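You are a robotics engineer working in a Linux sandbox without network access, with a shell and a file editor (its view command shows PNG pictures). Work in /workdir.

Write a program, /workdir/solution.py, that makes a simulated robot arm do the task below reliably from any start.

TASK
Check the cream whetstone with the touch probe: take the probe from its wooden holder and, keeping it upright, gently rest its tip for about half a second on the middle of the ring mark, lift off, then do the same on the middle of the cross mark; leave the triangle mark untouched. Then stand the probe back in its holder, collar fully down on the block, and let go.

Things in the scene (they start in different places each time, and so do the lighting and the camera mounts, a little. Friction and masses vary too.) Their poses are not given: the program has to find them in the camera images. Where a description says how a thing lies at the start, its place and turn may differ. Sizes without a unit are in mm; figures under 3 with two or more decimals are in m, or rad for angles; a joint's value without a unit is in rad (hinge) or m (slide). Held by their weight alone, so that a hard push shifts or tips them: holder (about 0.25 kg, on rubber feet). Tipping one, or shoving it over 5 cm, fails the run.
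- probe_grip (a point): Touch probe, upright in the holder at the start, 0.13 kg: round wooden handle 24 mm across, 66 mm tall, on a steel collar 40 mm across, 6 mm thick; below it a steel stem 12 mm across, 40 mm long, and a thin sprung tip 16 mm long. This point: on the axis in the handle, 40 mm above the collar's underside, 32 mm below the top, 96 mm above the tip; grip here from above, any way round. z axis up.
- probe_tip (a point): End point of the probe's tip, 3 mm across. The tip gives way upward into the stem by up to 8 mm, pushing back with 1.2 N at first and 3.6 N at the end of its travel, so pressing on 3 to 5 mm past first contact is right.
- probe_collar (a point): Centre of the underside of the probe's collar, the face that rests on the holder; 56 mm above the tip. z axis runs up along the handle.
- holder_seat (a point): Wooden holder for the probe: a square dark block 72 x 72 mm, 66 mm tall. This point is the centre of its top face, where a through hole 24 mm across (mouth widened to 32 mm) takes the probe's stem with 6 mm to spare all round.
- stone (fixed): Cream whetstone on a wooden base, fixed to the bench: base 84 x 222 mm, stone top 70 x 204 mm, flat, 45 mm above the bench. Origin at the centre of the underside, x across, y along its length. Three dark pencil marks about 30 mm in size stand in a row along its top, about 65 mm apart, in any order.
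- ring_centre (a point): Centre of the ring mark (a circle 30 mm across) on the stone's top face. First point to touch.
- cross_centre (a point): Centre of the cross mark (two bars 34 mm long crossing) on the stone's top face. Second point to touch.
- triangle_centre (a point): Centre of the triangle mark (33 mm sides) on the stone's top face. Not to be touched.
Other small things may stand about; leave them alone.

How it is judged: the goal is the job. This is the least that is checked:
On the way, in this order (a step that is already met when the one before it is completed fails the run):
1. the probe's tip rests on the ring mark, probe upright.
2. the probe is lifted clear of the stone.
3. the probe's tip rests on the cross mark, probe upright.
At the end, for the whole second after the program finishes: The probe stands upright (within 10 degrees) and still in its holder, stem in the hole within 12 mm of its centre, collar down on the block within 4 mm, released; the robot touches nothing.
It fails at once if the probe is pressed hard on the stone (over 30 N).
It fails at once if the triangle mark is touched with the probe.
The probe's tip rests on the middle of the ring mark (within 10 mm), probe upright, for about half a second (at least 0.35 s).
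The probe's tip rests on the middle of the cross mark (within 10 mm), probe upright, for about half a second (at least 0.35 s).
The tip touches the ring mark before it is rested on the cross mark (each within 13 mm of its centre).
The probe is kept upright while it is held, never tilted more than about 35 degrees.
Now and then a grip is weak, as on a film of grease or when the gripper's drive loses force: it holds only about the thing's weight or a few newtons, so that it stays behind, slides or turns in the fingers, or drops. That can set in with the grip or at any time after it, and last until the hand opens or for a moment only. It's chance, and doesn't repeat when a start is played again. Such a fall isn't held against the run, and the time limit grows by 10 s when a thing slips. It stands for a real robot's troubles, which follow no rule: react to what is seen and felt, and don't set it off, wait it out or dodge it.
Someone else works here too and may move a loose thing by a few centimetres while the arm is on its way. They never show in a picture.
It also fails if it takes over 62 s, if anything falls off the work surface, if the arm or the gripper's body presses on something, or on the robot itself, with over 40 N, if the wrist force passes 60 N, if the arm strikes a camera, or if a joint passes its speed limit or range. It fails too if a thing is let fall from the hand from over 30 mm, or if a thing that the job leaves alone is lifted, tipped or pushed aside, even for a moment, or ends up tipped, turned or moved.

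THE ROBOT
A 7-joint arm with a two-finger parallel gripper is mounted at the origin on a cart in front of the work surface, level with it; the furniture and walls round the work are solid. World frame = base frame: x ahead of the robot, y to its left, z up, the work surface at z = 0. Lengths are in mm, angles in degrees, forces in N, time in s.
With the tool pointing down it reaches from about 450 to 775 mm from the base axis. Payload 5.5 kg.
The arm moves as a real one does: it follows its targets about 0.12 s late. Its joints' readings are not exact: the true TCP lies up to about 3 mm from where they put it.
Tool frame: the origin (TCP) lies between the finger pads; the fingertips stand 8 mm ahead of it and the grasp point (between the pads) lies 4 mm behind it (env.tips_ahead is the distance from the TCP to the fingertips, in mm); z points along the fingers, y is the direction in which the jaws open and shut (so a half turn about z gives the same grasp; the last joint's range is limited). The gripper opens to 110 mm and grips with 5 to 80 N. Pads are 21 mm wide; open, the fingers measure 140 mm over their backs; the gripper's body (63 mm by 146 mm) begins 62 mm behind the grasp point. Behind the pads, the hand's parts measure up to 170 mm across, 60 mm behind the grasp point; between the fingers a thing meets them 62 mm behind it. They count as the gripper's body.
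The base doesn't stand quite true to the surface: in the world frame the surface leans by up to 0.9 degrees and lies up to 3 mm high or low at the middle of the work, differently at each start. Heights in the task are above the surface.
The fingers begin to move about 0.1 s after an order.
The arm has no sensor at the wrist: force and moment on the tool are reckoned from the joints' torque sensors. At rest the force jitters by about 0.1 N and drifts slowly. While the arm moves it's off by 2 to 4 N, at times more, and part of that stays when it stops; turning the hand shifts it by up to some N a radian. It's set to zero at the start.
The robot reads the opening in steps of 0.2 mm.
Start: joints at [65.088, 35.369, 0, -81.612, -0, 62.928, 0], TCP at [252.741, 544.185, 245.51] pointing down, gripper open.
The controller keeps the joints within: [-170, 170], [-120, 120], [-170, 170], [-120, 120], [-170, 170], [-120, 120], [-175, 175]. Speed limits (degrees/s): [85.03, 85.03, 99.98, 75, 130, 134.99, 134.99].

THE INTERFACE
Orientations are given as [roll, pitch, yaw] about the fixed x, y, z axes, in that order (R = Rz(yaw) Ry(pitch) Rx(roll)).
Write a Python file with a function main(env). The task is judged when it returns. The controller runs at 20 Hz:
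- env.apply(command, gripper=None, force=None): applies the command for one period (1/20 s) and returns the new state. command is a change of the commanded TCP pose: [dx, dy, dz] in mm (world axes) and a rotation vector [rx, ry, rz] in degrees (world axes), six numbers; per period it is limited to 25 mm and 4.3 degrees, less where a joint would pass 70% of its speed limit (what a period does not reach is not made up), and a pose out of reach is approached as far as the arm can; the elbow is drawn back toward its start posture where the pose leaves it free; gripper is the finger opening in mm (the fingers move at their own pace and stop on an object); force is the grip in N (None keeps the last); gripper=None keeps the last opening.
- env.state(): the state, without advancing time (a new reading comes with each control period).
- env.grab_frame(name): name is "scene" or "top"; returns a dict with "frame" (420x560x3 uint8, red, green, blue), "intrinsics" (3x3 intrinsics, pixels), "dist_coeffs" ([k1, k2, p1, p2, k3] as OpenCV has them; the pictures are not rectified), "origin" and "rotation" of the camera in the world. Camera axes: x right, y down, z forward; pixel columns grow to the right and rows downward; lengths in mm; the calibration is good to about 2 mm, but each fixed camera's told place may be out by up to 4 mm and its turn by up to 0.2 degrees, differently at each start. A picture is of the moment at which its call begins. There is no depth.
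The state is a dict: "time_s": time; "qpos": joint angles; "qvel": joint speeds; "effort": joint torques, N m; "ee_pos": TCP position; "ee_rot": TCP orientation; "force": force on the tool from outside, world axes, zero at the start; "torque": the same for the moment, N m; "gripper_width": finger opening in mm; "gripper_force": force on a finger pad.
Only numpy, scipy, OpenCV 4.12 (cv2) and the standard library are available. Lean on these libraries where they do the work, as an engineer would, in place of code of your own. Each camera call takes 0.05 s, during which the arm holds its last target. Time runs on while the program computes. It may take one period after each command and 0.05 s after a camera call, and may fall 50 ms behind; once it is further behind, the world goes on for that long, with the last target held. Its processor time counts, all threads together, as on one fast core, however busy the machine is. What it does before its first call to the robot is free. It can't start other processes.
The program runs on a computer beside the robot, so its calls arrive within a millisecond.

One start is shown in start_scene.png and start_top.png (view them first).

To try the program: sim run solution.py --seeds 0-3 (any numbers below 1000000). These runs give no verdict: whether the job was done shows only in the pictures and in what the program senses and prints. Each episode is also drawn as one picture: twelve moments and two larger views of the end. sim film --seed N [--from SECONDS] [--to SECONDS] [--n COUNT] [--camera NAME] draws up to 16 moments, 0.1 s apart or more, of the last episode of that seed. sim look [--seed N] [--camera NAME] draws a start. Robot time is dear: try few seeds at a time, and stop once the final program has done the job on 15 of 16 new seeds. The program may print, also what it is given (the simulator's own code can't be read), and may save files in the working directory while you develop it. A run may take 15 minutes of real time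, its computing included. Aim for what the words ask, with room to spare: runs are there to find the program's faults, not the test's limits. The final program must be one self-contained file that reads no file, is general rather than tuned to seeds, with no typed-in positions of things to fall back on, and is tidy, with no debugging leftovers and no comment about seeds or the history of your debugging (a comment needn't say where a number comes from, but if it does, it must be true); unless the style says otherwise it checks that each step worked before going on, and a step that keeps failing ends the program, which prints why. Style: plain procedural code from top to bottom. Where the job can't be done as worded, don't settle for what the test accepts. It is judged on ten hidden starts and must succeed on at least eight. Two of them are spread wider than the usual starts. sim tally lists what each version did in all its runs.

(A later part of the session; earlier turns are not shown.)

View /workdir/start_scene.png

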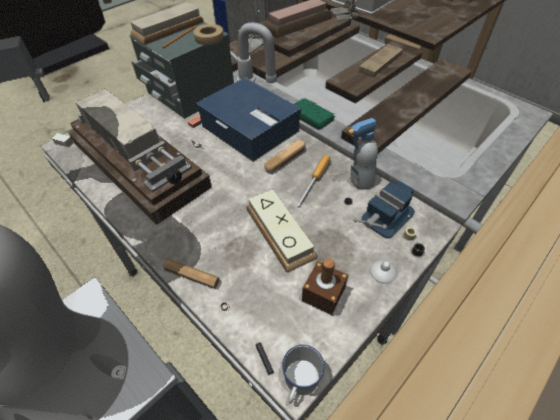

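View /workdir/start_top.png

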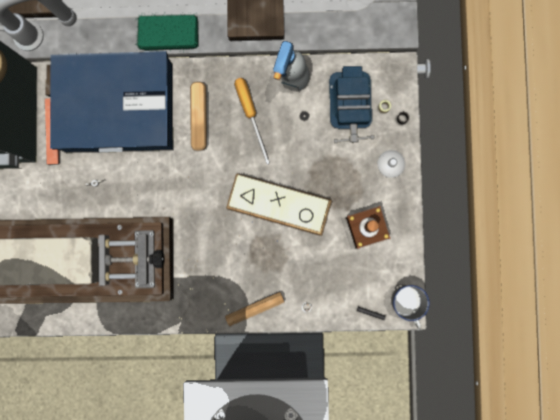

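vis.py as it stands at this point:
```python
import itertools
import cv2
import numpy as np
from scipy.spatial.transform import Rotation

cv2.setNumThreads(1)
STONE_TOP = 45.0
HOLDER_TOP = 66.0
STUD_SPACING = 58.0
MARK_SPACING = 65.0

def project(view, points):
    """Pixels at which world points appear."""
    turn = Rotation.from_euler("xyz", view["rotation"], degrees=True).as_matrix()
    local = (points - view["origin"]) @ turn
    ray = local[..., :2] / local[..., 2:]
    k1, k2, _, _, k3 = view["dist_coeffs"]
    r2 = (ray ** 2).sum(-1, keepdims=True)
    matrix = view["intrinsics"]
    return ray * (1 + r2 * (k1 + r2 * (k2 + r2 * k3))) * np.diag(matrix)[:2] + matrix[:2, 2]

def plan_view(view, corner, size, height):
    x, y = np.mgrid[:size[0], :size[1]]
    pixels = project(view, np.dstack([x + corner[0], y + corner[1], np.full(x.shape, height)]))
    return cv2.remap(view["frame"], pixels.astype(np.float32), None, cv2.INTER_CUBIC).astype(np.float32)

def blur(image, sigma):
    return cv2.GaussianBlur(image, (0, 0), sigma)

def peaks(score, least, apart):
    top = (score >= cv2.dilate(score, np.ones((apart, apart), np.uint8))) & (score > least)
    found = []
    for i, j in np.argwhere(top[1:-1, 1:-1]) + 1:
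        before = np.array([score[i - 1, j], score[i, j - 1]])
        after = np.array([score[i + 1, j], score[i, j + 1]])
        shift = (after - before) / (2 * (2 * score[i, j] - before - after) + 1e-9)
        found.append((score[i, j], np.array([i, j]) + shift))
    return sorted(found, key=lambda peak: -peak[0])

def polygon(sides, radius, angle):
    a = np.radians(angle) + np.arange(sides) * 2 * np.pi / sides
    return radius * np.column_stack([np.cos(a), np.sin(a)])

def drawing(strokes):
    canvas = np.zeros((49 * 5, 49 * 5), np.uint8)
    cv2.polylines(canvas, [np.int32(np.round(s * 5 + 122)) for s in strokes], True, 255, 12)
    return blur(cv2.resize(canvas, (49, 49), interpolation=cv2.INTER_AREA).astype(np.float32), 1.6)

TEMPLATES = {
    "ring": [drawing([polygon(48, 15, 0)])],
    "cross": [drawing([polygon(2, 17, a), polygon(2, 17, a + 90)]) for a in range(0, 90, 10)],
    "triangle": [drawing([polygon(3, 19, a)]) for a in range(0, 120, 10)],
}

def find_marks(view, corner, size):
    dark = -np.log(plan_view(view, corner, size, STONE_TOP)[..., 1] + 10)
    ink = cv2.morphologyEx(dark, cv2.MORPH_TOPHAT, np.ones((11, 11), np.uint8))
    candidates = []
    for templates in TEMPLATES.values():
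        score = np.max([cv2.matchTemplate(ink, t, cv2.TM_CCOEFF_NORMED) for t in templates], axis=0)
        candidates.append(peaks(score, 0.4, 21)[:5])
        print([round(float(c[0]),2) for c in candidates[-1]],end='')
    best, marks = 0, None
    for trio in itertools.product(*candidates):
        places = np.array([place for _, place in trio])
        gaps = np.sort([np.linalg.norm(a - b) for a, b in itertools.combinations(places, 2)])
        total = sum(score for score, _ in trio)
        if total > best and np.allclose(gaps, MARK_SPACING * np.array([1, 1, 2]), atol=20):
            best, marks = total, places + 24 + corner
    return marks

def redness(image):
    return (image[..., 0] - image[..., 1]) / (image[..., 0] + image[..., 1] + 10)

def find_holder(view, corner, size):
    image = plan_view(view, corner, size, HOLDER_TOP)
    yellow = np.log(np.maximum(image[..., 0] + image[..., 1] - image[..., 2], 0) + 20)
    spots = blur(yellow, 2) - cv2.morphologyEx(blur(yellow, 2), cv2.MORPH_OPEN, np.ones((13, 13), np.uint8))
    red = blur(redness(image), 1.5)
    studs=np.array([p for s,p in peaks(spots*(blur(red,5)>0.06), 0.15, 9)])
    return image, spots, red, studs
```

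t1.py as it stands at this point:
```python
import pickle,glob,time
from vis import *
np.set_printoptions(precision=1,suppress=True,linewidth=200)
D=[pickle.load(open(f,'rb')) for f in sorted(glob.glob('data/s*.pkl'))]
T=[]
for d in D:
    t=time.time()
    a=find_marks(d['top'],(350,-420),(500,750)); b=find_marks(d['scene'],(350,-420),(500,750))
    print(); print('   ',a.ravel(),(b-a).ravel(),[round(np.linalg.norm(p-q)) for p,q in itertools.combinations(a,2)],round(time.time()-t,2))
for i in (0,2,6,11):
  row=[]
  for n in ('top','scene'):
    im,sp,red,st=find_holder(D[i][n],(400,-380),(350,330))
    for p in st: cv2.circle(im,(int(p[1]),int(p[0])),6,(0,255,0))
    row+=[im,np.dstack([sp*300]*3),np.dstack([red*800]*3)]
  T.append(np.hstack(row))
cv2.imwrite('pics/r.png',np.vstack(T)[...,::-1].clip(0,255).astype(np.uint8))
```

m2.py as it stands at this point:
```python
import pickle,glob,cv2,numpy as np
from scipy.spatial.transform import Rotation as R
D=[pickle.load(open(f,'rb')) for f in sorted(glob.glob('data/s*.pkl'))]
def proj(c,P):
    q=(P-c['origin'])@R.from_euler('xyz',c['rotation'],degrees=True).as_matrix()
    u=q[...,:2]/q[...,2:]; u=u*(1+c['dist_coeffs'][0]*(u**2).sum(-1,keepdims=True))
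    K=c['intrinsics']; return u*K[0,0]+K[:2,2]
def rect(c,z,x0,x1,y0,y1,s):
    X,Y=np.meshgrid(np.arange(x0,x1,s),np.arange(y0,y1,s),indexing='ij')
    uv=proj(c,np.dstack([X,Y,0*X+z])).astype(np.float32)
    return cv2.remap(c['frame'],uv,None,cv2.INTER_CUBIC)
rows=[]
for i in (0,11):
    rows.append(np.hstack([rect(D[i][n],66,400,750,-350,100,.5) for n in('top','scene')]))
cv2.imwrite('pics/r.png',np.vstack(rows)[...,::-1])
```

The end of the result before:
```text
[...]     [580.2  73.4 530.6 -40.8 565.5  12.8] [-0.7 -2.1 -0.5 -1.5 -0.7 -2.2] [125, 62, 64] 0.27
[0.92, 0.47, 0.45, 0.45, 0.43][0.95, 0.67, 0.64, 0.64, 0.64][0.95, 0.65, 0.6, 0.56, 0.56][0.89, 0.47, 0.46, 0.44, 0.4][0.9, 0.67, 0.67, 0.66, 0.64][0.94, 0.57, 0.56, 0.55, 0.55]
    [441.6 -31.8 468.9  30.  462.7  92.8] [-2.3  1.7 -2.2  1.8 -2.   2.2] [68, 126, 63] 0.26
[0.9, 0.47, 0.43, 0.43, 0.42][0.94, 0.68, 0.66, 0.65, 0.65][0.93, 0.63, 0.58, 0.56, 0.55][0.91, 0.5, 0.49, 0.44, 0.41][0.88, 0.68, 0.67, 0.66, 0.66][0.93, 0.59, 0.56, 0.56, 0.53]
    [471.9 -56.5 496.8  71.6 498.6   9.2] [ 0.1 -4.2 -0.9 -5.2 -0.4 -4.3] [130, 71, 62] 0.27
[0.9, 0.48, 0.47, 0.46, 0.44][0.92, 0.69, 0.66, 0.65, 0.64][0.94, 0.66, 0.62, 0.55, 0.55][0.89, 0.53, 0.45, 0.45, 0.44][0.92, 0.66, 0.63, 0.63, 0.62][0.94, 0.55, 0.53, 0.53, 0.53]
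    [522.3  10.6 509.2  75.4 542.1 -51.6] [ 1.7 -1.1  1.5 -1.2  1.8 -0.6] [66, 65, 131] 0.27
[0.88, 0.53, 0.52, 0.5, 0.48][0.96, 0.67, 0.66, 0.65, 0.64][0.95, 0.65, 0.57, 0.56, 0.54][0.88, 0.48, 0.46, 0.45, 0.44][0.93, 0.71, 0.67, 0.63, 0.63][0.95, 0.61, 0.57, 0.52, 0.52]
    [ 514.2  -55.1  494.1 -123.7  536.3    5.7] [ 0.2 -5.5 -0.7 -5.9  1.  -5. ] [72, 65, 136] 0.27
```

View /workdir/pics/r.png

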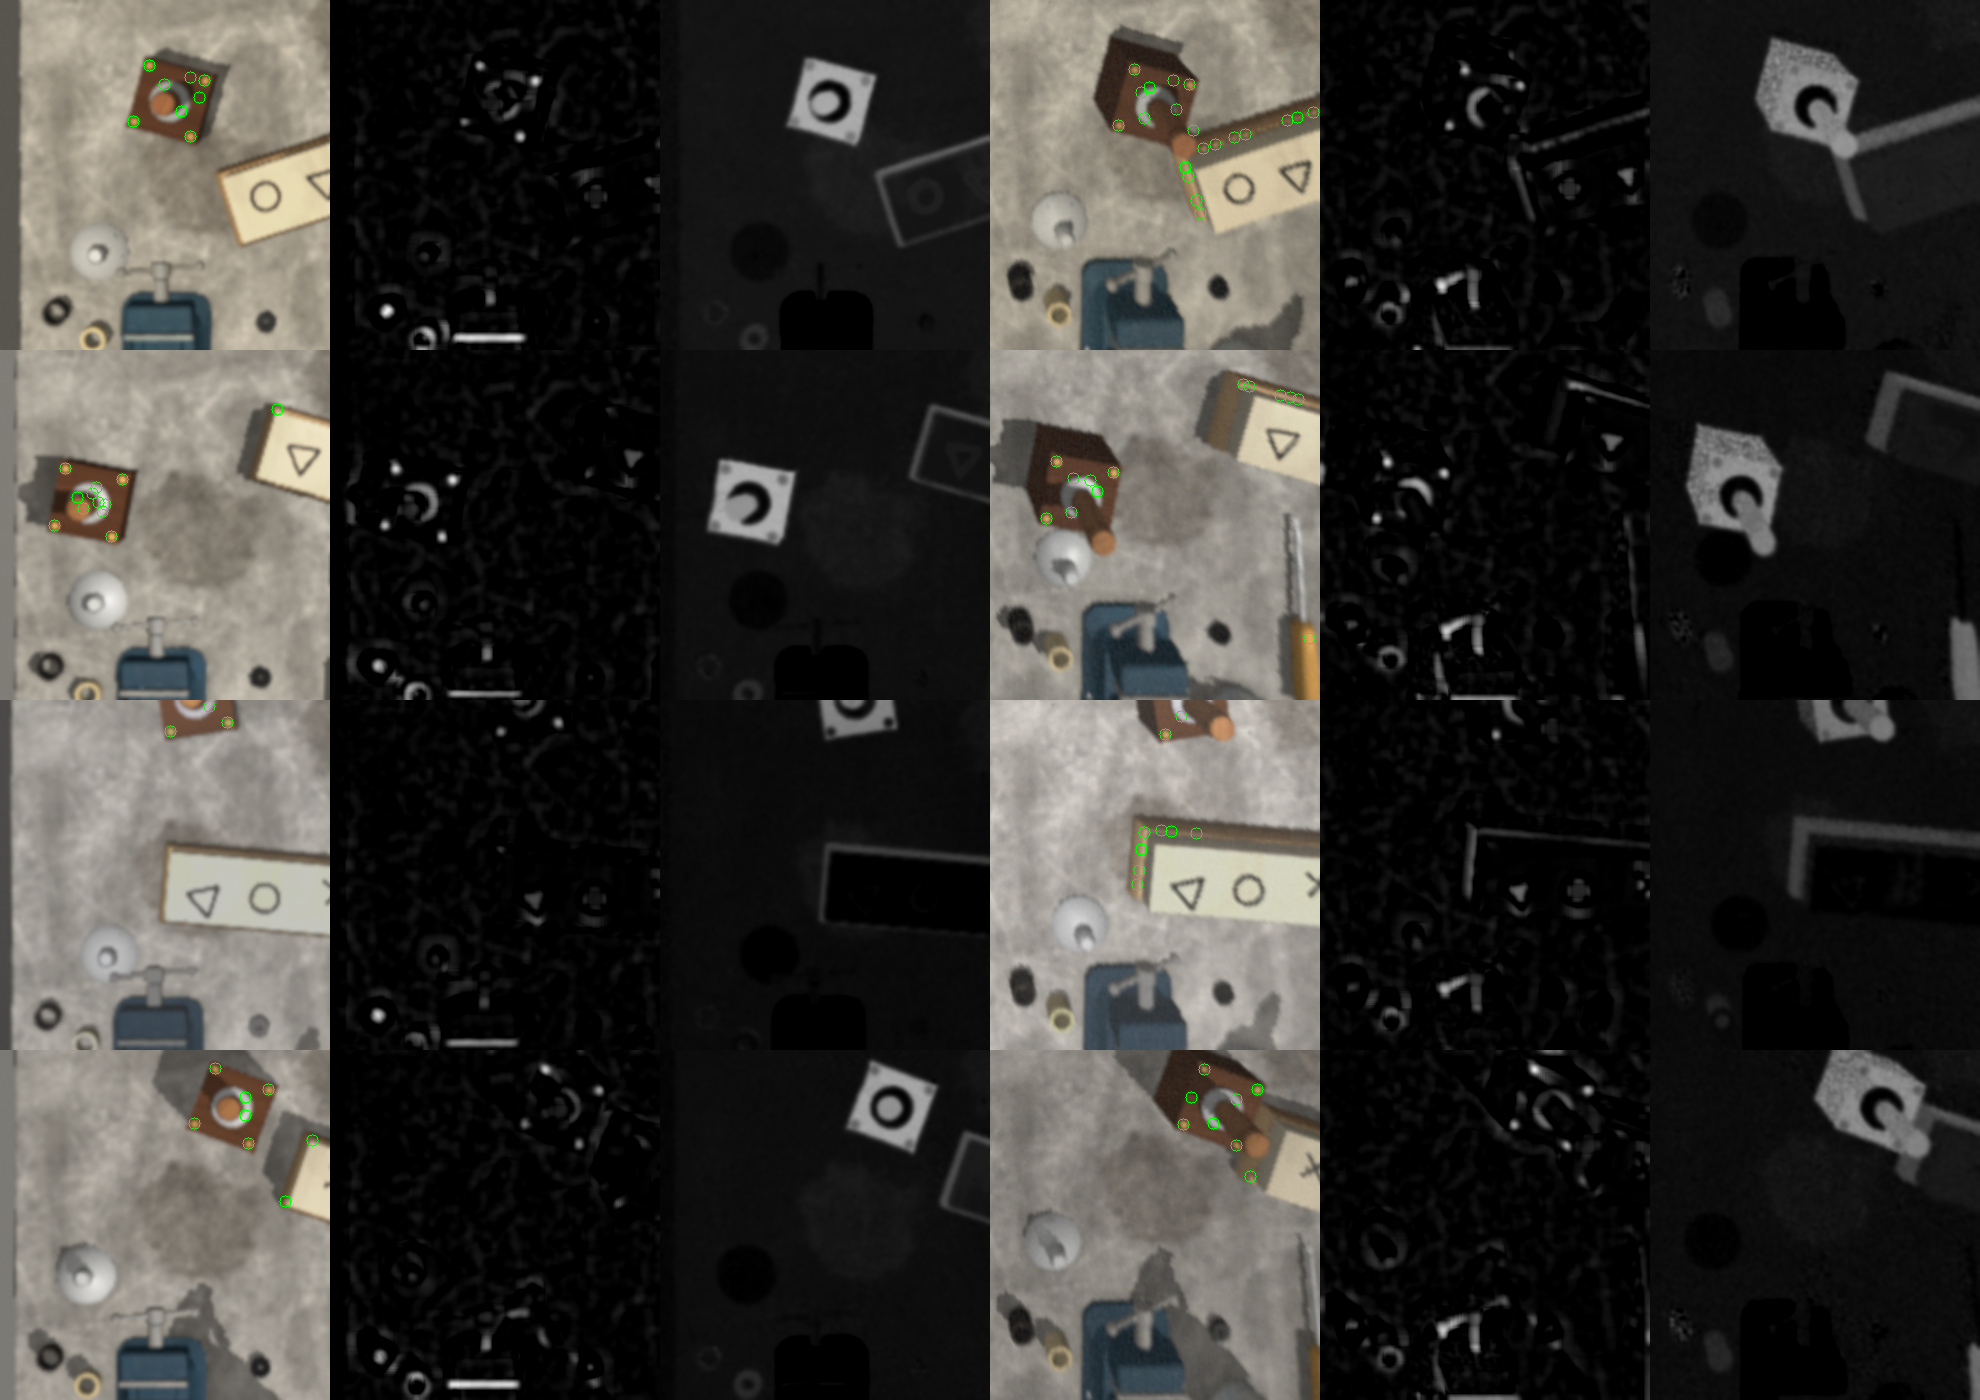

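```bash
cd /workdir; python3 - <<'E'
s=open('vis.py').read()
s=s[:s.index('def find_holder')].replace("        print([round(float(c[0]),2) for c in candidates[-1]],end='')\n","")
s+='''def find_holder(view, corner, size):
    image = plan_view(view, corner, size, HOLDER_TOP)
    red = blur(redness(image), 1.5)
    yellow = blur(np.log(np.maximum(image[..., 1] - image[..., 2], 0) + 15), 2)
    spots = cv2.morphologyEx(yellow, cv2.MORPH_TOPHAT, np.ones((13, 13), np.uint8))
    found = peaks(spots * (blur(red, 5) > 0.04), 0.2, 9)[:60]
    strength = np.array([s for s, _ in found])
    studs = np.array([place for _, place in found])
    best, centre = 0, None
    for a, b in itertools.permutations(studs, 2):
        if abs(np.linalg.norm(b - a) - STUD_SPACING) > 3:
            continue
        along = (b - a) / np.linalg.norm(b - a)
        axes = np.array([along, [-along[1], along[0]]])
        square = polygon(4, STUD_SPACING / np.sqrt(2), 45) @ axes
        middle = (a + b + STUD_SPACING * axes[1]) / 2
        misses = np.linalg.norm((middle + square)[:, None] - studs, axis=2)
        seen, nearest = misses.min(1) < 3, misses.argmin(1)
        face = np.median(map_coordinates(red, (middle + polygon(24, 28, 0)).T, order=1))
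        score = face * strength[nearest[seen]].sum()
        if seen.sum() >= 3 and face > 0.08 and score > best:
            best, centre = score, (studs[nearest] - square)[seen].mean(0) + corner
            info=(seen.sum(),round(face,2),np.round(strength[nearest[seen]],2),np.round(misses.min(1),1))
    if centre is not None and DBG: print(info)
    return centre
DBG=False
'''
s=s.replace("from scipy.spatial","from scipy.ndimage import map_coordinates\nfrom scipy.spatial")
open('vis.py','w').write(s)
E
cat > t1.py <<'E'
import pickle,glob,time,vis
from vis import *
vis.DBG=True
np.set_printoptions(precision=2,suppress=True,linewidth=200)
D=[pickle.load(open(f,'rb')) for f in sorted(glob.glob('data/s*.pkl'))]
for d in D:
    t=time.time()
    a=find_holder(d['top'],(300,-420),(550,750)); b=find_holder(d['scene'],(300,-420),(550,750))
    print('   ',a,None if b is None else b-a,round(time.time()-t,2))
E
python3 t1.py
cat > ex.py <<'E'
import sys,pickle,time; sys.path.insert(0,'/workdir')
from vis import *
def main(env):
    L=[];F=[]
    s=env.state(); cmd=s['ee_pos'].copy(); rot=Rotation.from_euler('xyz',s['ee_rot'],degrees=True)
    def ap(d=np.zeros(3),r=np.zeros(3),**k):
        nonlocal cmd
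        cmd=cmd+d; s=env.apply(np.r_[d,r],**k); s['cmd']=cmd.copy(); L.append(s); return s
    def wait(n,**k):
        for i in range(n): ap(**k)
    def mv(p,v=200,r=np.zeros(3),**k):
        d=np.array(p)-cmd; n=max(8,int(np.linalg.norm(d)/v*20*1.6))
        for w in np.diff(.5-.5*np.cos(np.linspace(0,np.pi,n+1))): ap(d*w,r*w,**k)
    def snap(t):
        F.append((t,env.state(),env.grab_frame('scene'),env.grab_frame('top'))); print(t,env.state()['time_s'],env.state()['ee_pos']-cmd,env.state()['force'],env.state()['gripper_width'],env.state()['gripper_force'])
    snap('start'); V=F[0][2:]
    A=((300,-420),(550,750))
    m=np.mean([find_marks(v,*A) for v in V],0); h=np.mean([find_holder(v,*A) for v in V],0)
    print(m,h)
    az=np.degrees(np.arctan2(*(h-V[0]['origin'][:2])[::-1]))
    r=(Rotation.from_euler('xyz',[180,0,az-180],degrees=True)*rot.inv()).as_rotvec(degrees=True)
    mv([*h,245],400,r,gripper=70); wait(8); snap('high')
    mv([*h,165]); wait(8); snap('hover')
    mv([*h,102],100); wait(8); snap('down')
    wait(20,gripper=0,force=40); snap('closed')
    mv([*h,185],100); wait(8); snap('lift')
    for k in (0,1):
        mv([*m[k],185]); wait(8); snap('above')
        mv([*m[k],150],100); wait(8); snap('near')
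        for i in range(45): ap(np.array([0,0,-.4]))
        wait(10); snap('touch')
        mv([*m[k],185],100)
    mv([*h,185]); wait(8); snap('back')
    mv([*h,112],60)
    for i in range(40):
        s=ap(np.array([0,0,-.3]))
        if i==4: f0=s['force'][2]
        if i>4 and s['force'][2]-f0>6: break
    wait(6); snap('seated'); wait(15,gripper=70); mv([*h,200]); wait(6); snap('end')
    pickle.dump((L,F,m,h),open('/workdir/data/ex%d.pkl'%time.time_ns(),'wb'))
E
sim run ex.py --seeds 0-1
```

```text
(np.int64(4), np.float32(0.21), array([0.76, 0.75, 0.74, 0.73], dtype=float32), array([0.2, 0.1, 0. , 0. ]))
(np.int64(3), np.float32(0.17), array([0.67, 0.66, 0.64], dtype=float32), array([29.7,  0.4,  0.2,  0.2]))
    [ 500.83 -210.43] [ 4.44 -5.03] 0.11
(np.int64(4), np.float32(0.2), array([0.83, 0.84, 0.79, 0.8 ], dtype=float32), array([0.2, 0.2, 0. , 0. ]))
(np.int64(4), np.float32(0.12), array([0.82, 0.81, 0.8 , 0.76], dtype=float32), array([0.7, 0.8, 0. , 0. ]))
    [ 442.82 -252.74] [-2.77  0.72] 0.08
(np.int64(4), np.float32(0.22), array([0.87, 0.86, 0.81, 0.83], dtype=float32), array([0.3, 0.3, 0. , 0. ]))
(np.int64(3), np.float32(0.18), array([0.87, 0.83, 0.85], dtype=float32), array([34.1,  0.6,  0.3,  0.3]))
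    [ 552.42 -291.57] [-6.9   1.54] 0.08
(np.int64(4), np.float32(0.21), array([0.86, 0.83, 0.91, 0.9 ], dtype=float32), array([0.3, 0.3, 0.2, 0.2]))
(np.int64(4), np.float32(0.17), array([0.67, 0.67, 0.66, 0.64], dtype=float32), array([0.4, 0.7, 0.1, 0.1]))
    [ 424.59 -177.99] [-1.51  1.39] 0.08
(np.int64(4), np.float32(0.22), array([0.91, 0.93, 0.87, 0.9 ], dtype=float32), array([0.6, 0.4, 0.3, 0.3]))
(np.int64(4), np.float32(0.18), array([0.89, 0.89, 0.89, 0.85], dtype=float32), array([0.4, 0.6, 0.2, 0.2]))
    [ 502.11 -321.49] [ 2.04 -1.46] 0.08
(np.int64(4), np.float32(0.22), array([0.87, 0.87, 0.91, 0.91], dtype=float32), array([0.2, 0.4, 0. , 0. ]))
(np.int64(4), np.float32(0.16), array([0.73, 0.8 , 0.74, 0.73], dtype=float32), array([0.8, 0.7, 0.2, 0.2]))
    [ 565.01 -211.24] [4.87 0.91] 0.08
(np.int64(4), np.float32(0.16), array([0.8 , 0.87, 0.76, 0.78], dtype=float32), array([0.4, 0.4, 0.1, 0.1]))
(np.int64(3), np.float32(0.15), array([0.71, 0.67, 0.69], dtype=float32), array([ 0.5, 14. ,  0.2,  0.2]))
    [ 398.11 -185.31] [2.96 5.42] 0.08
(np.int64(4), np.float32(0.22), array([0.87, 0.84, 0.88, 0.83], dtype=float32), array([1.4, 1. , 0.2, 0.2]))
(np.int64(4), np.float32(0.16), array([0.73, 0.34, 0.75, 0.69], dtype=float32), array([0.1, 2.8, 0.3, 0.3]))
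    [ 618.54 -123.38] [-2.56 -0.5 ] 0.08
(np.int64(4), np.float32(0.25), array([0.9 , 0.86, 0.81, 0.86], dtype=float32), array([0.1, 0. , 0. , 0. ]))
(np.int64(4), np.float32(0.16), array([0.69, 0.69, 0.74, 0.78], dtype=float32), array([0.2, 0.5, 0. , 0. ]))
    [ 499.94 -318.49] [5.27 1.96] 0.08
(np.int64(4), np.float32(0.23), array([0.91, 0.9 , 0.92, 0.88], dtype=float32), array([0.3, 0.2, 0.1, 0.1]))
(np.int64(3), np.float32(0.2), array([0.83, 0.84, 0.84], dtype=float32), array([0.6, 6.4, 0. , 0. ]))
    [ 467.2  -226.47] [-5.89  1.92] 0.08
(np.int64(4), np.float32(0.18), array([1.05, 1.07, 1.08, 1.01], dtype=float32), array([0.2, 0.3, 0. , 0. ]))
(np.int64(4), np.float32(0.13), array([0.82, 0.78, 0.75, 0.8 ], dtype=float32), array([0.9, 0.9, 0.3, 0.3]))
    [ 420.18 -212.04] [2.58 2.52] 0.08
(np.int64(4), np.float32(0.2), array([0.68, 0.69, 0.69, 0.86], dtype=float32), array([0.8, 0.7, 0.2, 0.2]))
(np.int64(4), np.float32(0.17), array([0.71, 0.76, 0.71, 0.62], dtype=float32), array([1.6, 1. , 0.7, 0.7]))
    [ 456.68 -148.34] [ 0.44 -1.19] 0.08
(np.int64(4), np.float32(0.19), array([0.9 , 0.9 , 0.91, 0.92], dtype=float32), array([0.3, 0.2, 0. , 0. ]))
(np.int64(4), np.float32(0.18), array([0.74, 0.76, 0.73, 0.65], dtype=float32), array([0.2, 0.4, 0. , 0. ]))
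    [ 490.56 -263.13] [-2.4   1.25] 0.08
(np.int64(4), np.float32(0.2), array([0.91, 0.94, 0.85, 0.91], dtype=float32), array([0.1, 0.3, 0.1, 0.1]))
(np.int64(4), np.float32(0.16), array([0.81, 0.74, 0.74, 0.72], dtype=float32), array([0.3, 1. , 0.3, 0.3]))
    [ 583.29 -230.95] [ 1.97 -2.33] 0.08
(np.int64(4), np.float32(0.2), array([0.81, 0.83, 0.82, 0.85], dtype=float32), array([0.1, 0.2, 0. , 0. ]))
(np.int64(4), np.float32(0.1), array([0.71, 0.71, 0.71, 0.7 ], dtype=float32), array([0.6, 0.4, 0.1, 0.1]))
    [ 521.87 -285.86] [ 2.34 -0.51] 0.09
(np.int64(4), np.float32(0.19), array([0.87, 0.87, 0.87, 0.85], dtype=float32), array([0.5, 0.7, 0.2, 0.2]))
(np.int64(4), np.float32(0.19), array([0.77, 0.73, 0.72, 0.78], dtype=float32), array([1. , 0.8, 0.2, 0.2]))
    [ 569.02 -259.9 ] [-2.14 -6.14] 0.08
seed 0: ran (31.66 s, 0.51 s of it while the program computed)
  peaks (forces smoothed over 0.04 s; joint_speed as a share of its limit): {'wrist_N': 26.71, 'joint_speed': 0.5}
  printed:
    start 0.1 [ 0.00333648 -0.00416056  0.00227555] [ 0.01657292 -0.12360351  0.01237133] 110.594 0.0
    [[ 615.4605853  -119.18272537]
     [ 598.52161556 -182.6097956 ]
     [ 641.07917851  -66.47312126]] [ 441.43953959 -252.37275822]
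    high 4.3083 [4.41949483 1.53090553 2.01740839] [ 1.81692235 -0.26906191 -0.68023078] 69.938 0.0
    hover 5.4083 [4.42007718 1.52548327 2.01980813] [ 1.72487101 -1.34956952  0.08917389] 69.938 0.0
    down 6.9083 [4.42533085 1.52976711 2.02039583] [ 2.06530538 -0.44621562  0.3759298 ] 69.938 0.0
    closed 8.0083 [4.45516297 1.50007604 2.03406829] [ 2.67795459 -0.52428137  0.53359401] 23.232 39.9998939037323
    lift 9.8083 [4.39303004 1.55602016 1.9775811 ] [ 2.67652433 -1.21719242 -2.39205783] 23.232 39.99977767467499
    above 12.0583 [4.39024764 1.52595755 1.96796126] [ 2.79423534 -0.95107214 -1.79183848] 23.232 40.00008523464203
    near 13.1083 [4.38634714 1.52818451 1.96248512] [ 3.20303497 -0.31559848 -1.32604732] 23.232 40.00005304813385
    touch 15.9583 [4.45338786 1.55403869 2.08650926] [ 1.46601583 -1.64711443  1.61026148] 23.232 40.00005483627319
    above 17.7583 [4.39465658 1.54479477 1.96701579] [ 1.96136342 -2.35696976 -2.69098482] 23.232 39.999945759773254
    near 18.8083 [4.38849497 1.54467943 1.96653466] [ 2.73484364 -2.12482227 -0.44278888] 23.232 39.999836683273315
    touch 21.6583 [4.44493196 1.54772171 2.07862126] [ 2.05973888 -0.24356253  2.23173927] 23.232 40.0002658367157
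    back 24.3083 [4.39754336 1.55091069 1.97876941] [ 3.16194553 -0.62545511 -3.27755106] 23.232 39.99989926815033
    seated 28.4083 [4.6035643  1.44142506 2.56067376] [-2.87250189  1.92636412 26.28849666] 23.232 40.013097524642944
    end 30.3083 [4.42829436 1.53037403 2.01925371] [ 3.03483516 -1.16775625 -0.52885824] 69.938 0.0
seed 1: ran (31.83 s, 0.43 s of it while the program computed)
  peaks (forces smoothed over 0.04 s; joint_speed as a share of its limit): {'wrist_N': 20.56, 'joint_speed': 0.48}
  printed:
    start 0.1 [ 0.0069178  -0.00170115  0.00350863] [ 0.17635071 -0.0365854   0.06610564] 110.594 0.0
    [[ 599.84556705 -117.9999456 ]
     [ 559.50157768    8.42293535]
     [ 585.3199643   -57.78741935]] [ 503.04764496 -212.94437706]
    high 4.1833 [-0.00125063 -0.01177476  0.00844211] [-2.24349039  1.838595   -1.6130438 ] 69.938 0.0
    hover 5.2833 [-0.00353505 -0.01234314  0.00657982] [-1.49640027 -0.696349    1.29741589] 69.938 0.0
    down 6.7833 [ 0.00031599 -0.00599324  0.00505185] [-2.7056695   0.27398674  0.17105837] 69.938 0.0
    closed 7.8833 [-0.03783245  0.02038033 -0.04143029] [-2.7284168  -0.11590616 -1.22581744] 23.473999999999997 39.671022640541196
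    lift 9.6833 [-0.03326585  0.01947526 -0.04515666] [-1.7873816   0.21996399 -1.65252402] 23.473999999999997 39.67098972760141
    above 11.2333 [-0.03797712  0.00950198 -0.05582084] [-0.74134507 -0.4207194  -1.46062049] 23.473999999999997 39.670992409810424
    near 12.2833 [-0.04287787  0.00108138 -0.05625551] [-1.39530682 -1.53255886 -1.05732146] 23.473999999999997 39.67115613631904
    touch 15.1333 [ 0.01108348 -0.00631239  0.03022767] [-1.92089856  0.86470957  1.07093426] 23.473999999999997 39.670746233314276
    above 17.4833 [-0.04017421 -0.00488659 -0.04658182] [-1.77711825  0.01269586 -0.86652376] 23.473999999999997 39.67176362872124
    near 18.5333 [-0.03706848 -0.00283995 -0.04584929] [-1.42626697 -1.3878416  -0.081708  ] 23.473999999999997 39.671698892489076
    touch 21.3833 [ 0.01733204 -0.00623033  0.03278771] [-1.86670403 -2.05457249  1.41747718] 23.473999999999997 39.672925332561135
    back 24.4833 [-0.03460783  0.0168923  -0.04563728] [-2.19201629  0.43078647 -1.92478204] 23.473999999999997 39.67225631698966
    seated 28.6333 [ 0.1878174  -0.0735186   0.49906111] [-3.61942628  0.78292512 20.15563928] 23.473999999999997 39.62914900621399
    end 30.5333 [-0.00018308  0.00644624 -0.00119471] [-1.09618832  1.75802801 -1.4330711 ] 69.938 0.0
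seed 0 drawn, picture: /workdir/pics/film_18_0.png
seed 1 drawn, picture: /workdir/pics/film_18_1.png
2 run
```

```bash
cd /workdir; python3 -c "import matplotlib" ; cat > t2.py <<'E'
import pickle,glob
from vis import *
np.set_printoptions(precision=2,suppress=True,linewidth=200)
rows=[];P=[]
for f in sorted(glob.glob('data/ex*.pkl')):
    L,F,m,h=pickle.load(open(f,'rb'))
    t=[]
    for n,s,sc,tp in F[1:]:
        u,v=project(sc,s['ee_pos']-[0,0,45]).astype(int)
        im=cv2.resize(sc['frame'][v-45:v+45,u-32:u+32],None,fx=4,fy=4,interpolation=cv2.INTER_CUBIC); cv2.putText(im,n,(3,15),0,.6,(255,255,0)); t.append(im)
    rows+= [np.hstack(t[:7]),np.hstack(t[7:14])]
    im=np.full((500,1900,3),255,np.uint8)
    for k in range(-5,6): cv2.line(im,(0,250-k*40),(1900,250-k*40),(220,220,220))
    for j,c in enumerate([(255,150,150),(150,220,150),(0,0,255)]):
        cv2.polylines(im,[np.int32([(s['time_s']*60,250-s['force'][j]*40) for s in L])],False,c)
    cv2.polylines(im,[np.int32([(s['time_s']*60,700-s['ee_pos'][2]*2.5) for s in L])],False,(0,0,0))
    P.append(im)
    print(np.array([(s['ee_pos'][2],s['force'][2]) for s in L if 12.3<s['time_s']<15.9]).T)
    print([ (round(s['gripper_width'],1),round(s['gripper_force'],1)) for s in L if 6.7<s['time_s']<8.1])
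cv2.imwrite('pics/r.png',np.vstack(rows)[...,::-1]);cv2.imwrite('pics/p.png',np.vstack(P)[...,::-1])
E
python3 t2.py
```

View /workdir/pics/r.png

View /workdir/pics/p.png

View /workdir/pics/film_18_0.png

```text
[[180.69 176.78 172.3  167.59 163.05 159.02 155.83 153.74 152.66 152.22 152.06 152.   151.99 151.97 151.97 151.96 151.81 151.54 151.2  150.81 150.41 150.02 149.62 149.22 148.82 148.42 148.01 147.62
  147.22 146.82 146.42 146.02 145.62 145.22 144.82 144.42 144.02 143.62 143.22 142.82 142.42 142.02 141.61 141.23 140.82 140.42 140.04 139.67 139.28 138.88 138.48 138.09 137.69 137.3  136.91 136.51
  136.11 135.71 135.32 134.92 134.54 134.28 134.16 134.11 134.09 134.09 134.09 134.09 134.09 134.09]
 [ -0.2    0.34  -2.15  -1.97  -1.64  -2.45  -2.46  -2.36  -1.99  -1.35  -1.46  -1.44  -1.32  -1.22  -1.18  -1.07  -1.12  -1.51  -1.48  -1.06  -1.11  -1.3   -0.94  -1.18  -0.93  -1.46  -1.36  -1.79
   -1.28  -0.98  -0.74  -0.69  -1.    -1.07  -0.92  -1.03  -0.88  -0.82  -0.9   -1.13  -0.87  -1.13  -0.62  -1.05  -1.25  -1.83  -0.41  -0.58   0.24   0.29   0.2    0.37   0.59   0.77   1.15   1.1
    1.84   1.83   1.88   1.65   1.42   1.65   1.53   1.69   1.58   1.37   1.69   1.73   1.62   1.61]]
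[(69.9, 0.0), (69.9, 0.0), (69.9, 0.0), (69.9, 0.0), (69.9, 0.0), (61.0, 0.0), (44.0, 0.0), (24.4, 0.0), (23.2, 40.0), (23.2, 40.0), (23.2, 40.0), (23.2, 40.0), (23.2, 40.0), (23.2, 40.0), (23.2, 40.0), (23.2, 40.0), (23.2, 40.0), (23.2, 40.0), (23.2, 40.0), (23.2, 40.0), (23.2, 40.0), (23.2, 40.0), (23.2, 40.0), (23.2, 40.0)]
[[149.93 149.8  149.52 149.17 148.79 148.39 148.   147.6  147.19 146.8  146.39 146.   145.6  145.2  144.8  144.4  143.99 143.59 143.21 142.8  142.4  142.   141.6  141.2  140.8  140.4  140.   139.6
  139.2  138.8  138.4  138.   137.6  137.2  136.8  136.39 136.   135.6  135.2  134.83 134.45 134.05 133.66 133.26 132.87 132.48 132.23 132.1  132.06 132.04 132.04 132.03 132.03 132.03 132.03 132.04
  132.23 132.95 134.42 136.7  139.81 143.63 148.04 152.84 157.86 162.89 167.76 172.27 176.24 179.55]
 [ -0.8   -1.06  -0.34  -0.23  -0.08  -0.02   0.61   0.6    0.72   0.07  -0.07  -0.15  -0.41  -0.51   0.16  -0.14   0.09  -0.34  -0.02   0.12  -0.08   0.2    0.36   0.37   0.37   0.09  -0.36  -0.3
   -0.64  -1.32  -1.3   -1.51  -1.89  -1.31  -1.41  -0.93  -1.21  -0.96   0.12   0.44   0.69   0.26   0.13   0.2    0.56   0.5    0.49   0.75   1.02   1.07   0.94   0.94   1.02   0.95   1.04   0.74
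   -0.03  -1.1   -1.97  -2.94  -2.29  -2.31  -3.25  -3.21  -2.7   -2.13  -1.91  -2.73  -1.83  -1.17]]
[(69.9, 0.0), (69.9, 0.0), (61.0, 0.0), (44.0, 0.0), (24.4, 0.5), (23.5, 39.7), (23.5, 39.7), (23.5, 39.7), (23.5, 39.7), (23.5, 39.7), (23.5, 39.7), (23.5, 39.7), (23.5, 39.7), (23.5, 39.7), (23.5, 39.7), (23.5, 39.7), (23.5, 39.7), (23.5, 39.7), (23.5, 39.7), (23.5, 39.7), (23.5, 39.7), (23.5, 39.7), (23.5, 39.7), (23.5, 39.7)]
Traceback (most recent call last):
  File "<string>", line 1, in <module>
    import matplotlib
ModuleNotFoundError: No module named 'matplotlib'
```

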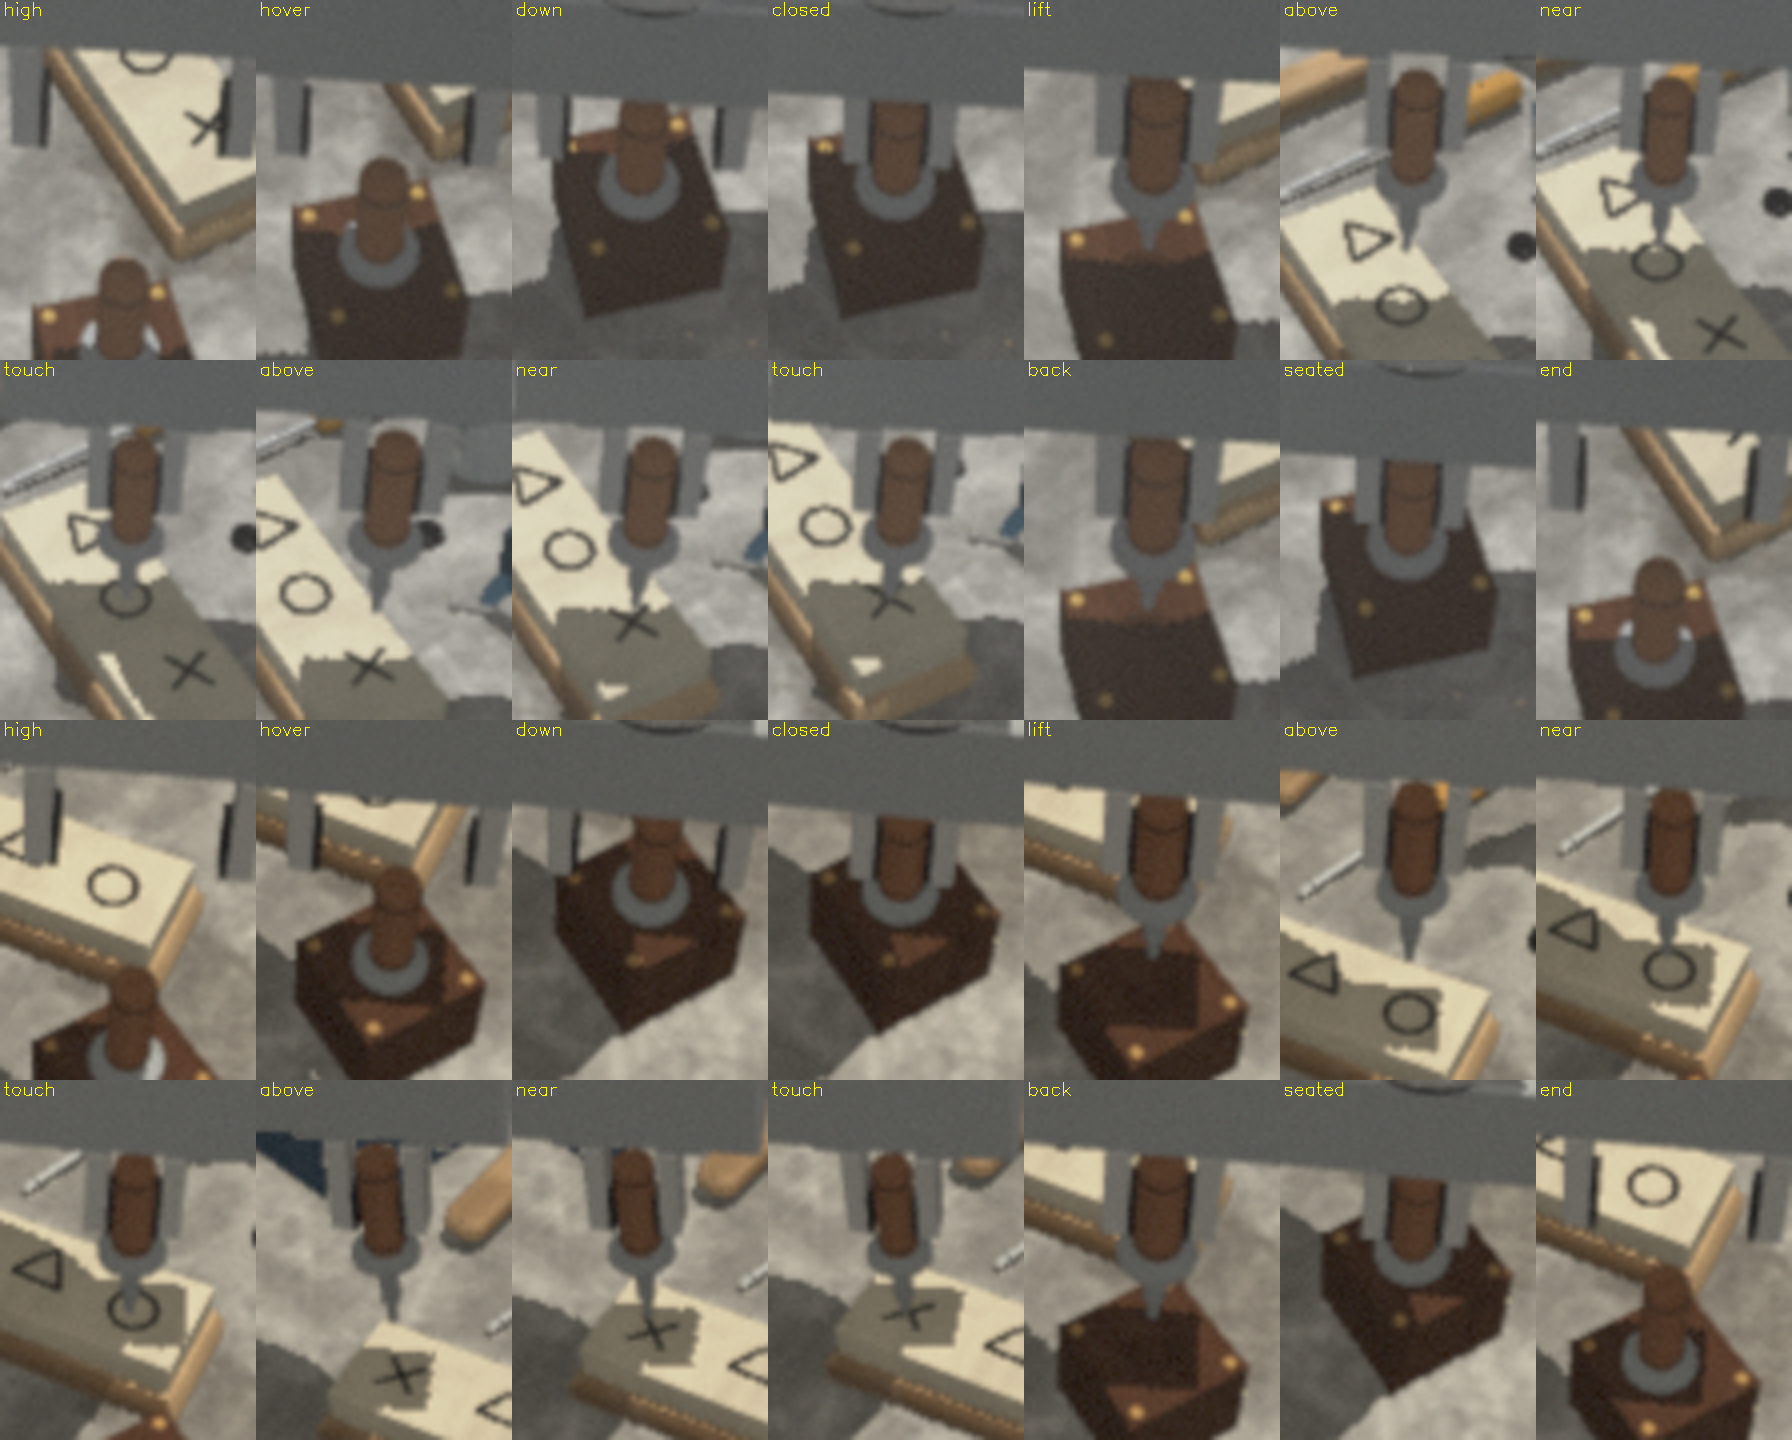

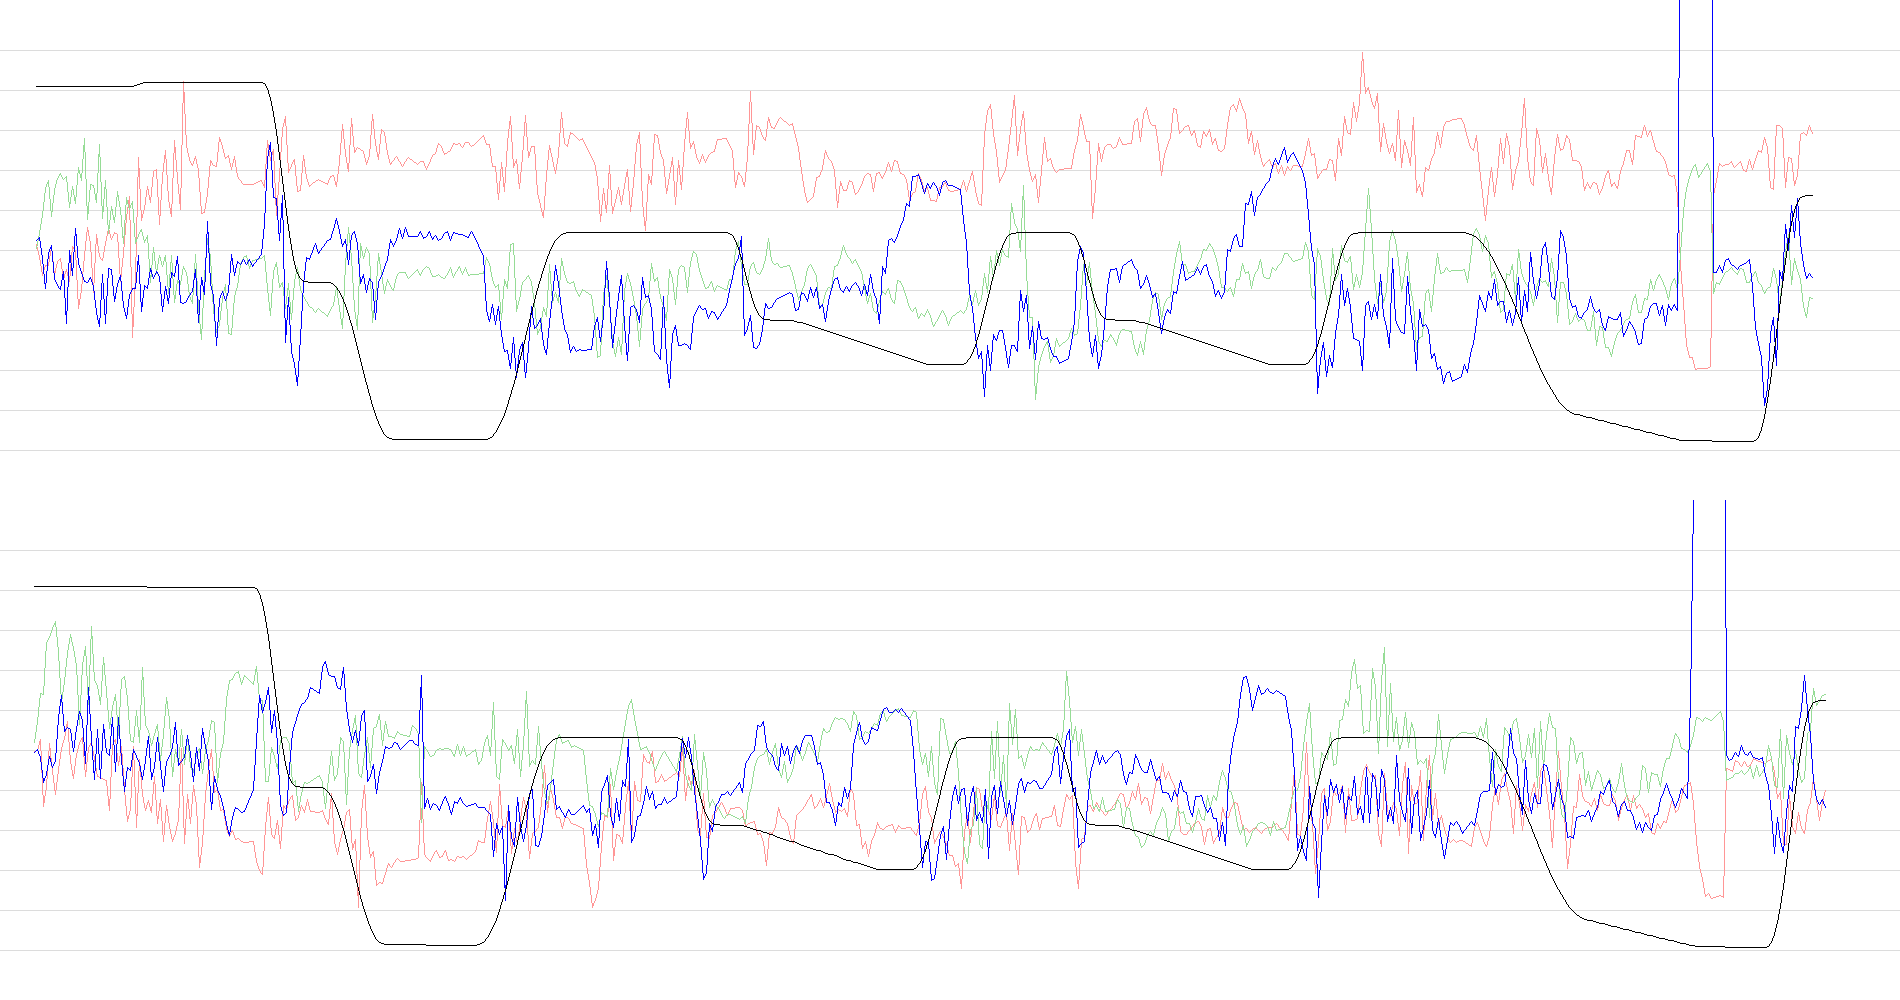

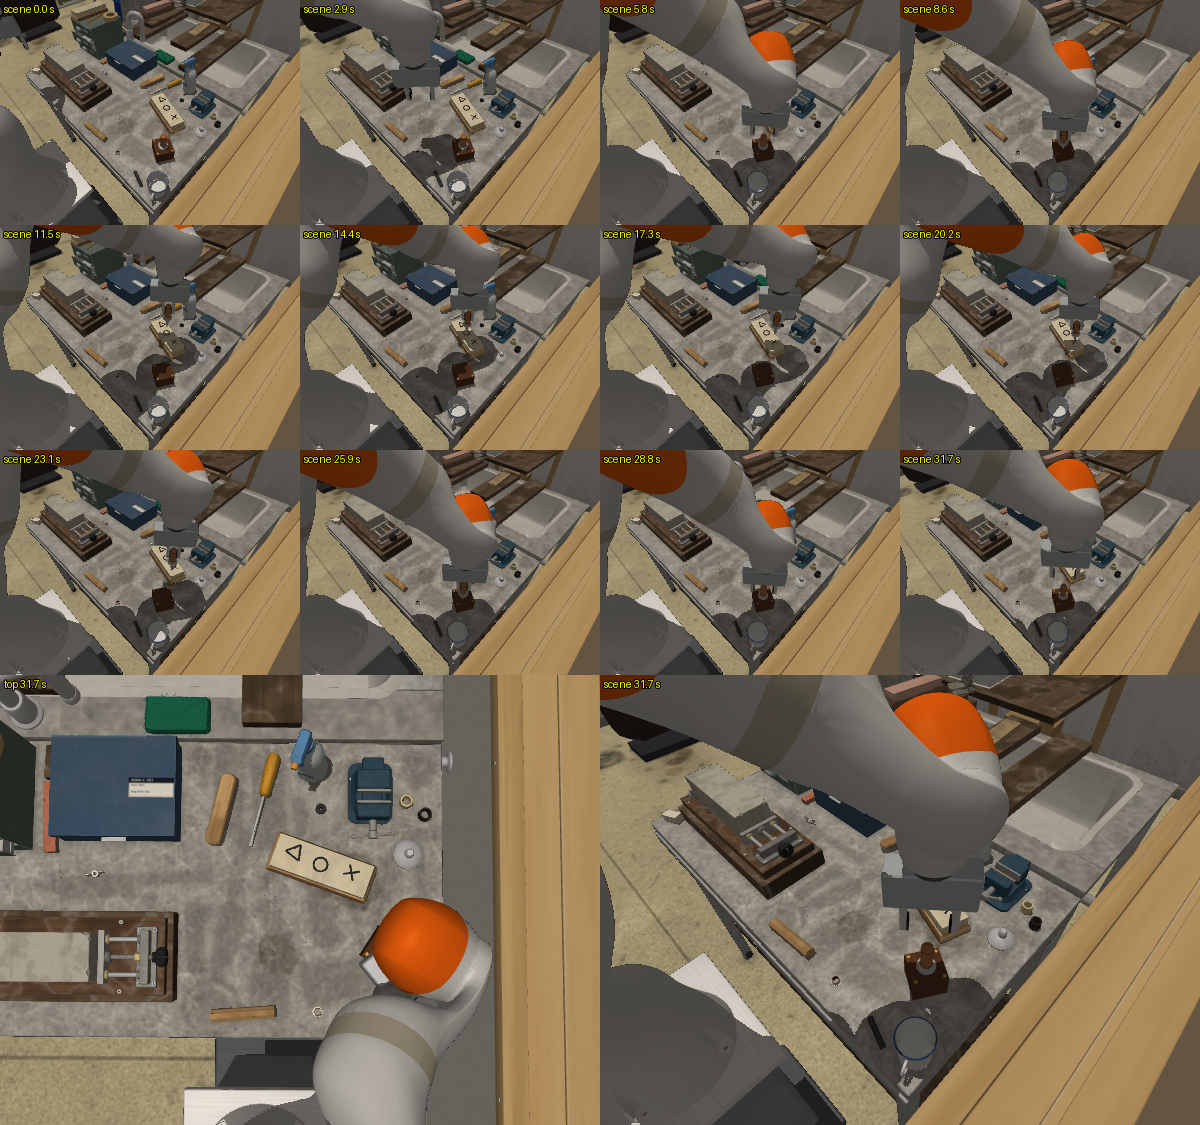

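```bash
cd /workdir; cat > t3.py <<'E'
import pickle,glob,numpy as np
np.set_printoptions(precision=2,suppress=True,linewidth=220)
for f in sorted(glob.glob('data/ex*.pkl')):
    L,F,m,h=pickle.load(open(f,'rb'))
    dz=np.r_[0,np.diff([s['cmd'][2] for s in L])]
    for v in (-.4,-.3):
        I=np.where(abs(dz-v)<1e-6)[0]
        for g in np.split(I,np.where(np.diff(I)>1)[0]+1):
            e=np.array([L[i]['ee_pos'][2]-L[i]['cmd'][2] for i in g])
            print(np.round((e-e[12])*1000).astype(int)); print(np.array([L[i]['force'][2] for i in g]).round(1))
E
python3 t3.py
```

```text
[-465 -208  -78  -24  -10   -9   -4   -7   -3    0   -5  -11    0   -3    0   -6   -4   -1   -4    0   -3   -5   -1   -5   -8   -6   -4  -11    4   -7   -1   16   45   56   61   59   68   67   80   82   82   89   92
   98   94]
[-1.1 -1.1 -1.5 -1.5 -1.1 -1.1 -1.3 -0.9 -1.2 -0.9 -1.5 -1.4 -1.8 -1.3 -1.  -0.7 -0.7 -1.  -1.1 -0.9 -1.  -0.9 -0.8 -0.9 -1.1 -0.9 -1.1 -0.6 -1.  -1.2 -1.8 -0.4 -0.6  0.2  0.3  0.2  0.4  0.6  0.8  1.2  1.1  1.8  1.8
  1.9  1.7]
[-469 -197  -69  -26   -8   -5   -5   -4    0    1    1    5    0    2   -1    2   -3   -6   -3   -2   -4   -5    1   -2   -4   -5    4   -6   -3   -1   -3   -1    9   44   50   58   58   66   76   76   82   82   90
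   94   90]
[-0.2 -0.4 -0.5 -1.  -0.9 -0.6 -0.9 -1.2 -1.1 -1.6 -2.1 -1.7 -1.5 -1.6 -1.  -1.1 -0.7 -0.3 -0.8 -0.7 -0.7 -0.6 -0.4 -0.6 -0.4 -0.4 -0.7 -0.8 -1.2 -1.  -1.2 -1.1  0.  -0.   0.3  0.4  0.1  0.1  1.2  1.1  1.5  0.9  1.3
  1.4  1.5]
[ -6 -11 -17  -7   1  -9  -6  -1  -1  -5  -1  -5   0  -5  -5  -4  -7   0   0   0  -1  -5  -4  -2   1  -4   0  -2   1  -2   5  -5  -5  -1   0  96]
[-1.4 -1.7 -1.7 -1.6 -1.5 -1.2 -1.5 -1.6 -1.5 -1.9 -2.  -1.7 -1.7 -1.7 -1.7 -1.6 -2.2 -2.  -1.8 -1.9 -2.1 -2.4 -2.3 -1.7 -1.7 -1.4 -1.3 -1.3 -1.6 -1.4 -1.9 -1.4 -1.5 -1.4 -1.5 12.1]
[-471 -197  -75  -28  -13   -5   -2    1   -7    1   -9    2    0   -1   -1   -1   -5   -5    6    1   -4    0   -3   -3   -3   -1   -2    2   -2   -2   -1    1    2    2   -1   -5    0    2   -1   32   48   50   61
   63   66]
[-0.8 -1.1 -0.3 -0.2 -0.1 -0.   0.6  0.6  0.7  0.1 -0.1 -0.1 -0.4 -0.5  0.2 -0.1  0.1 -0.3 -0.   0.1 -0.1  0.2  0.4  0.4  0.4  0.1 -0.4 -0.3 -0.6 -1.3 -1.3 -1.5 -1.9 -1.3 -1.4 -0.9 -1.2 -1.   0.1  0.4  0.7  0.3  0.1
  0.2  0.6]
[-464 -196  -79  -27   -8   -2   -9    4   -2    2    6   -2    0    2    2   -1   -3   -3   -3   -3   -3   -2    3   -3   -2   -2    2    2    3   -3    3    0    0   -3    2   -2   -3    5   14   37   47   52   57
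   63   65]
[-0.1 -0.  -0.1 -0.6 -0.9 -0.6 -0.6 -0.1 -0.3 -0.5 -0.6 -0.6 -0.2 -0.5 -0.8 -0.7 -1.1 -1.1 -1.1 -1.3 -1.  -1.2 -0.8 -1.  -1.1 -1.5 -1.7 -1.2 -1.2 -1.1 -1.4 -1.6 -1.4 -1.7 -1.7 -2.3 -1.8 -2.4 -0.7 -0.   0.4  0.7  1.4
  1.8  1.8]
[-10 -11  -7   2  -5   3  -3   0   4   3  -5   3   0   1   0   4   3   1  -1   2   6   0   1   0  -2   0  -1   4   3   5  -2   5   2   6   5   3 119]
[-1.7 -1.5 -1.8 -1.6 -1.4 -1.  -1.1 -0.9 -0.8 -1.3 -1.4 -1.7 -1.4 -1.3 -1.5 -1.5 -1.7 -2.  -1.8 -2.1 -1.8 -1.9 -2.  -1.6 -1.6 -1.2 -1.1 -0.8 -1.1 -1.2 -1.4 -1.2 -1.  -1.1 -1.2  1.2  8.7]
```

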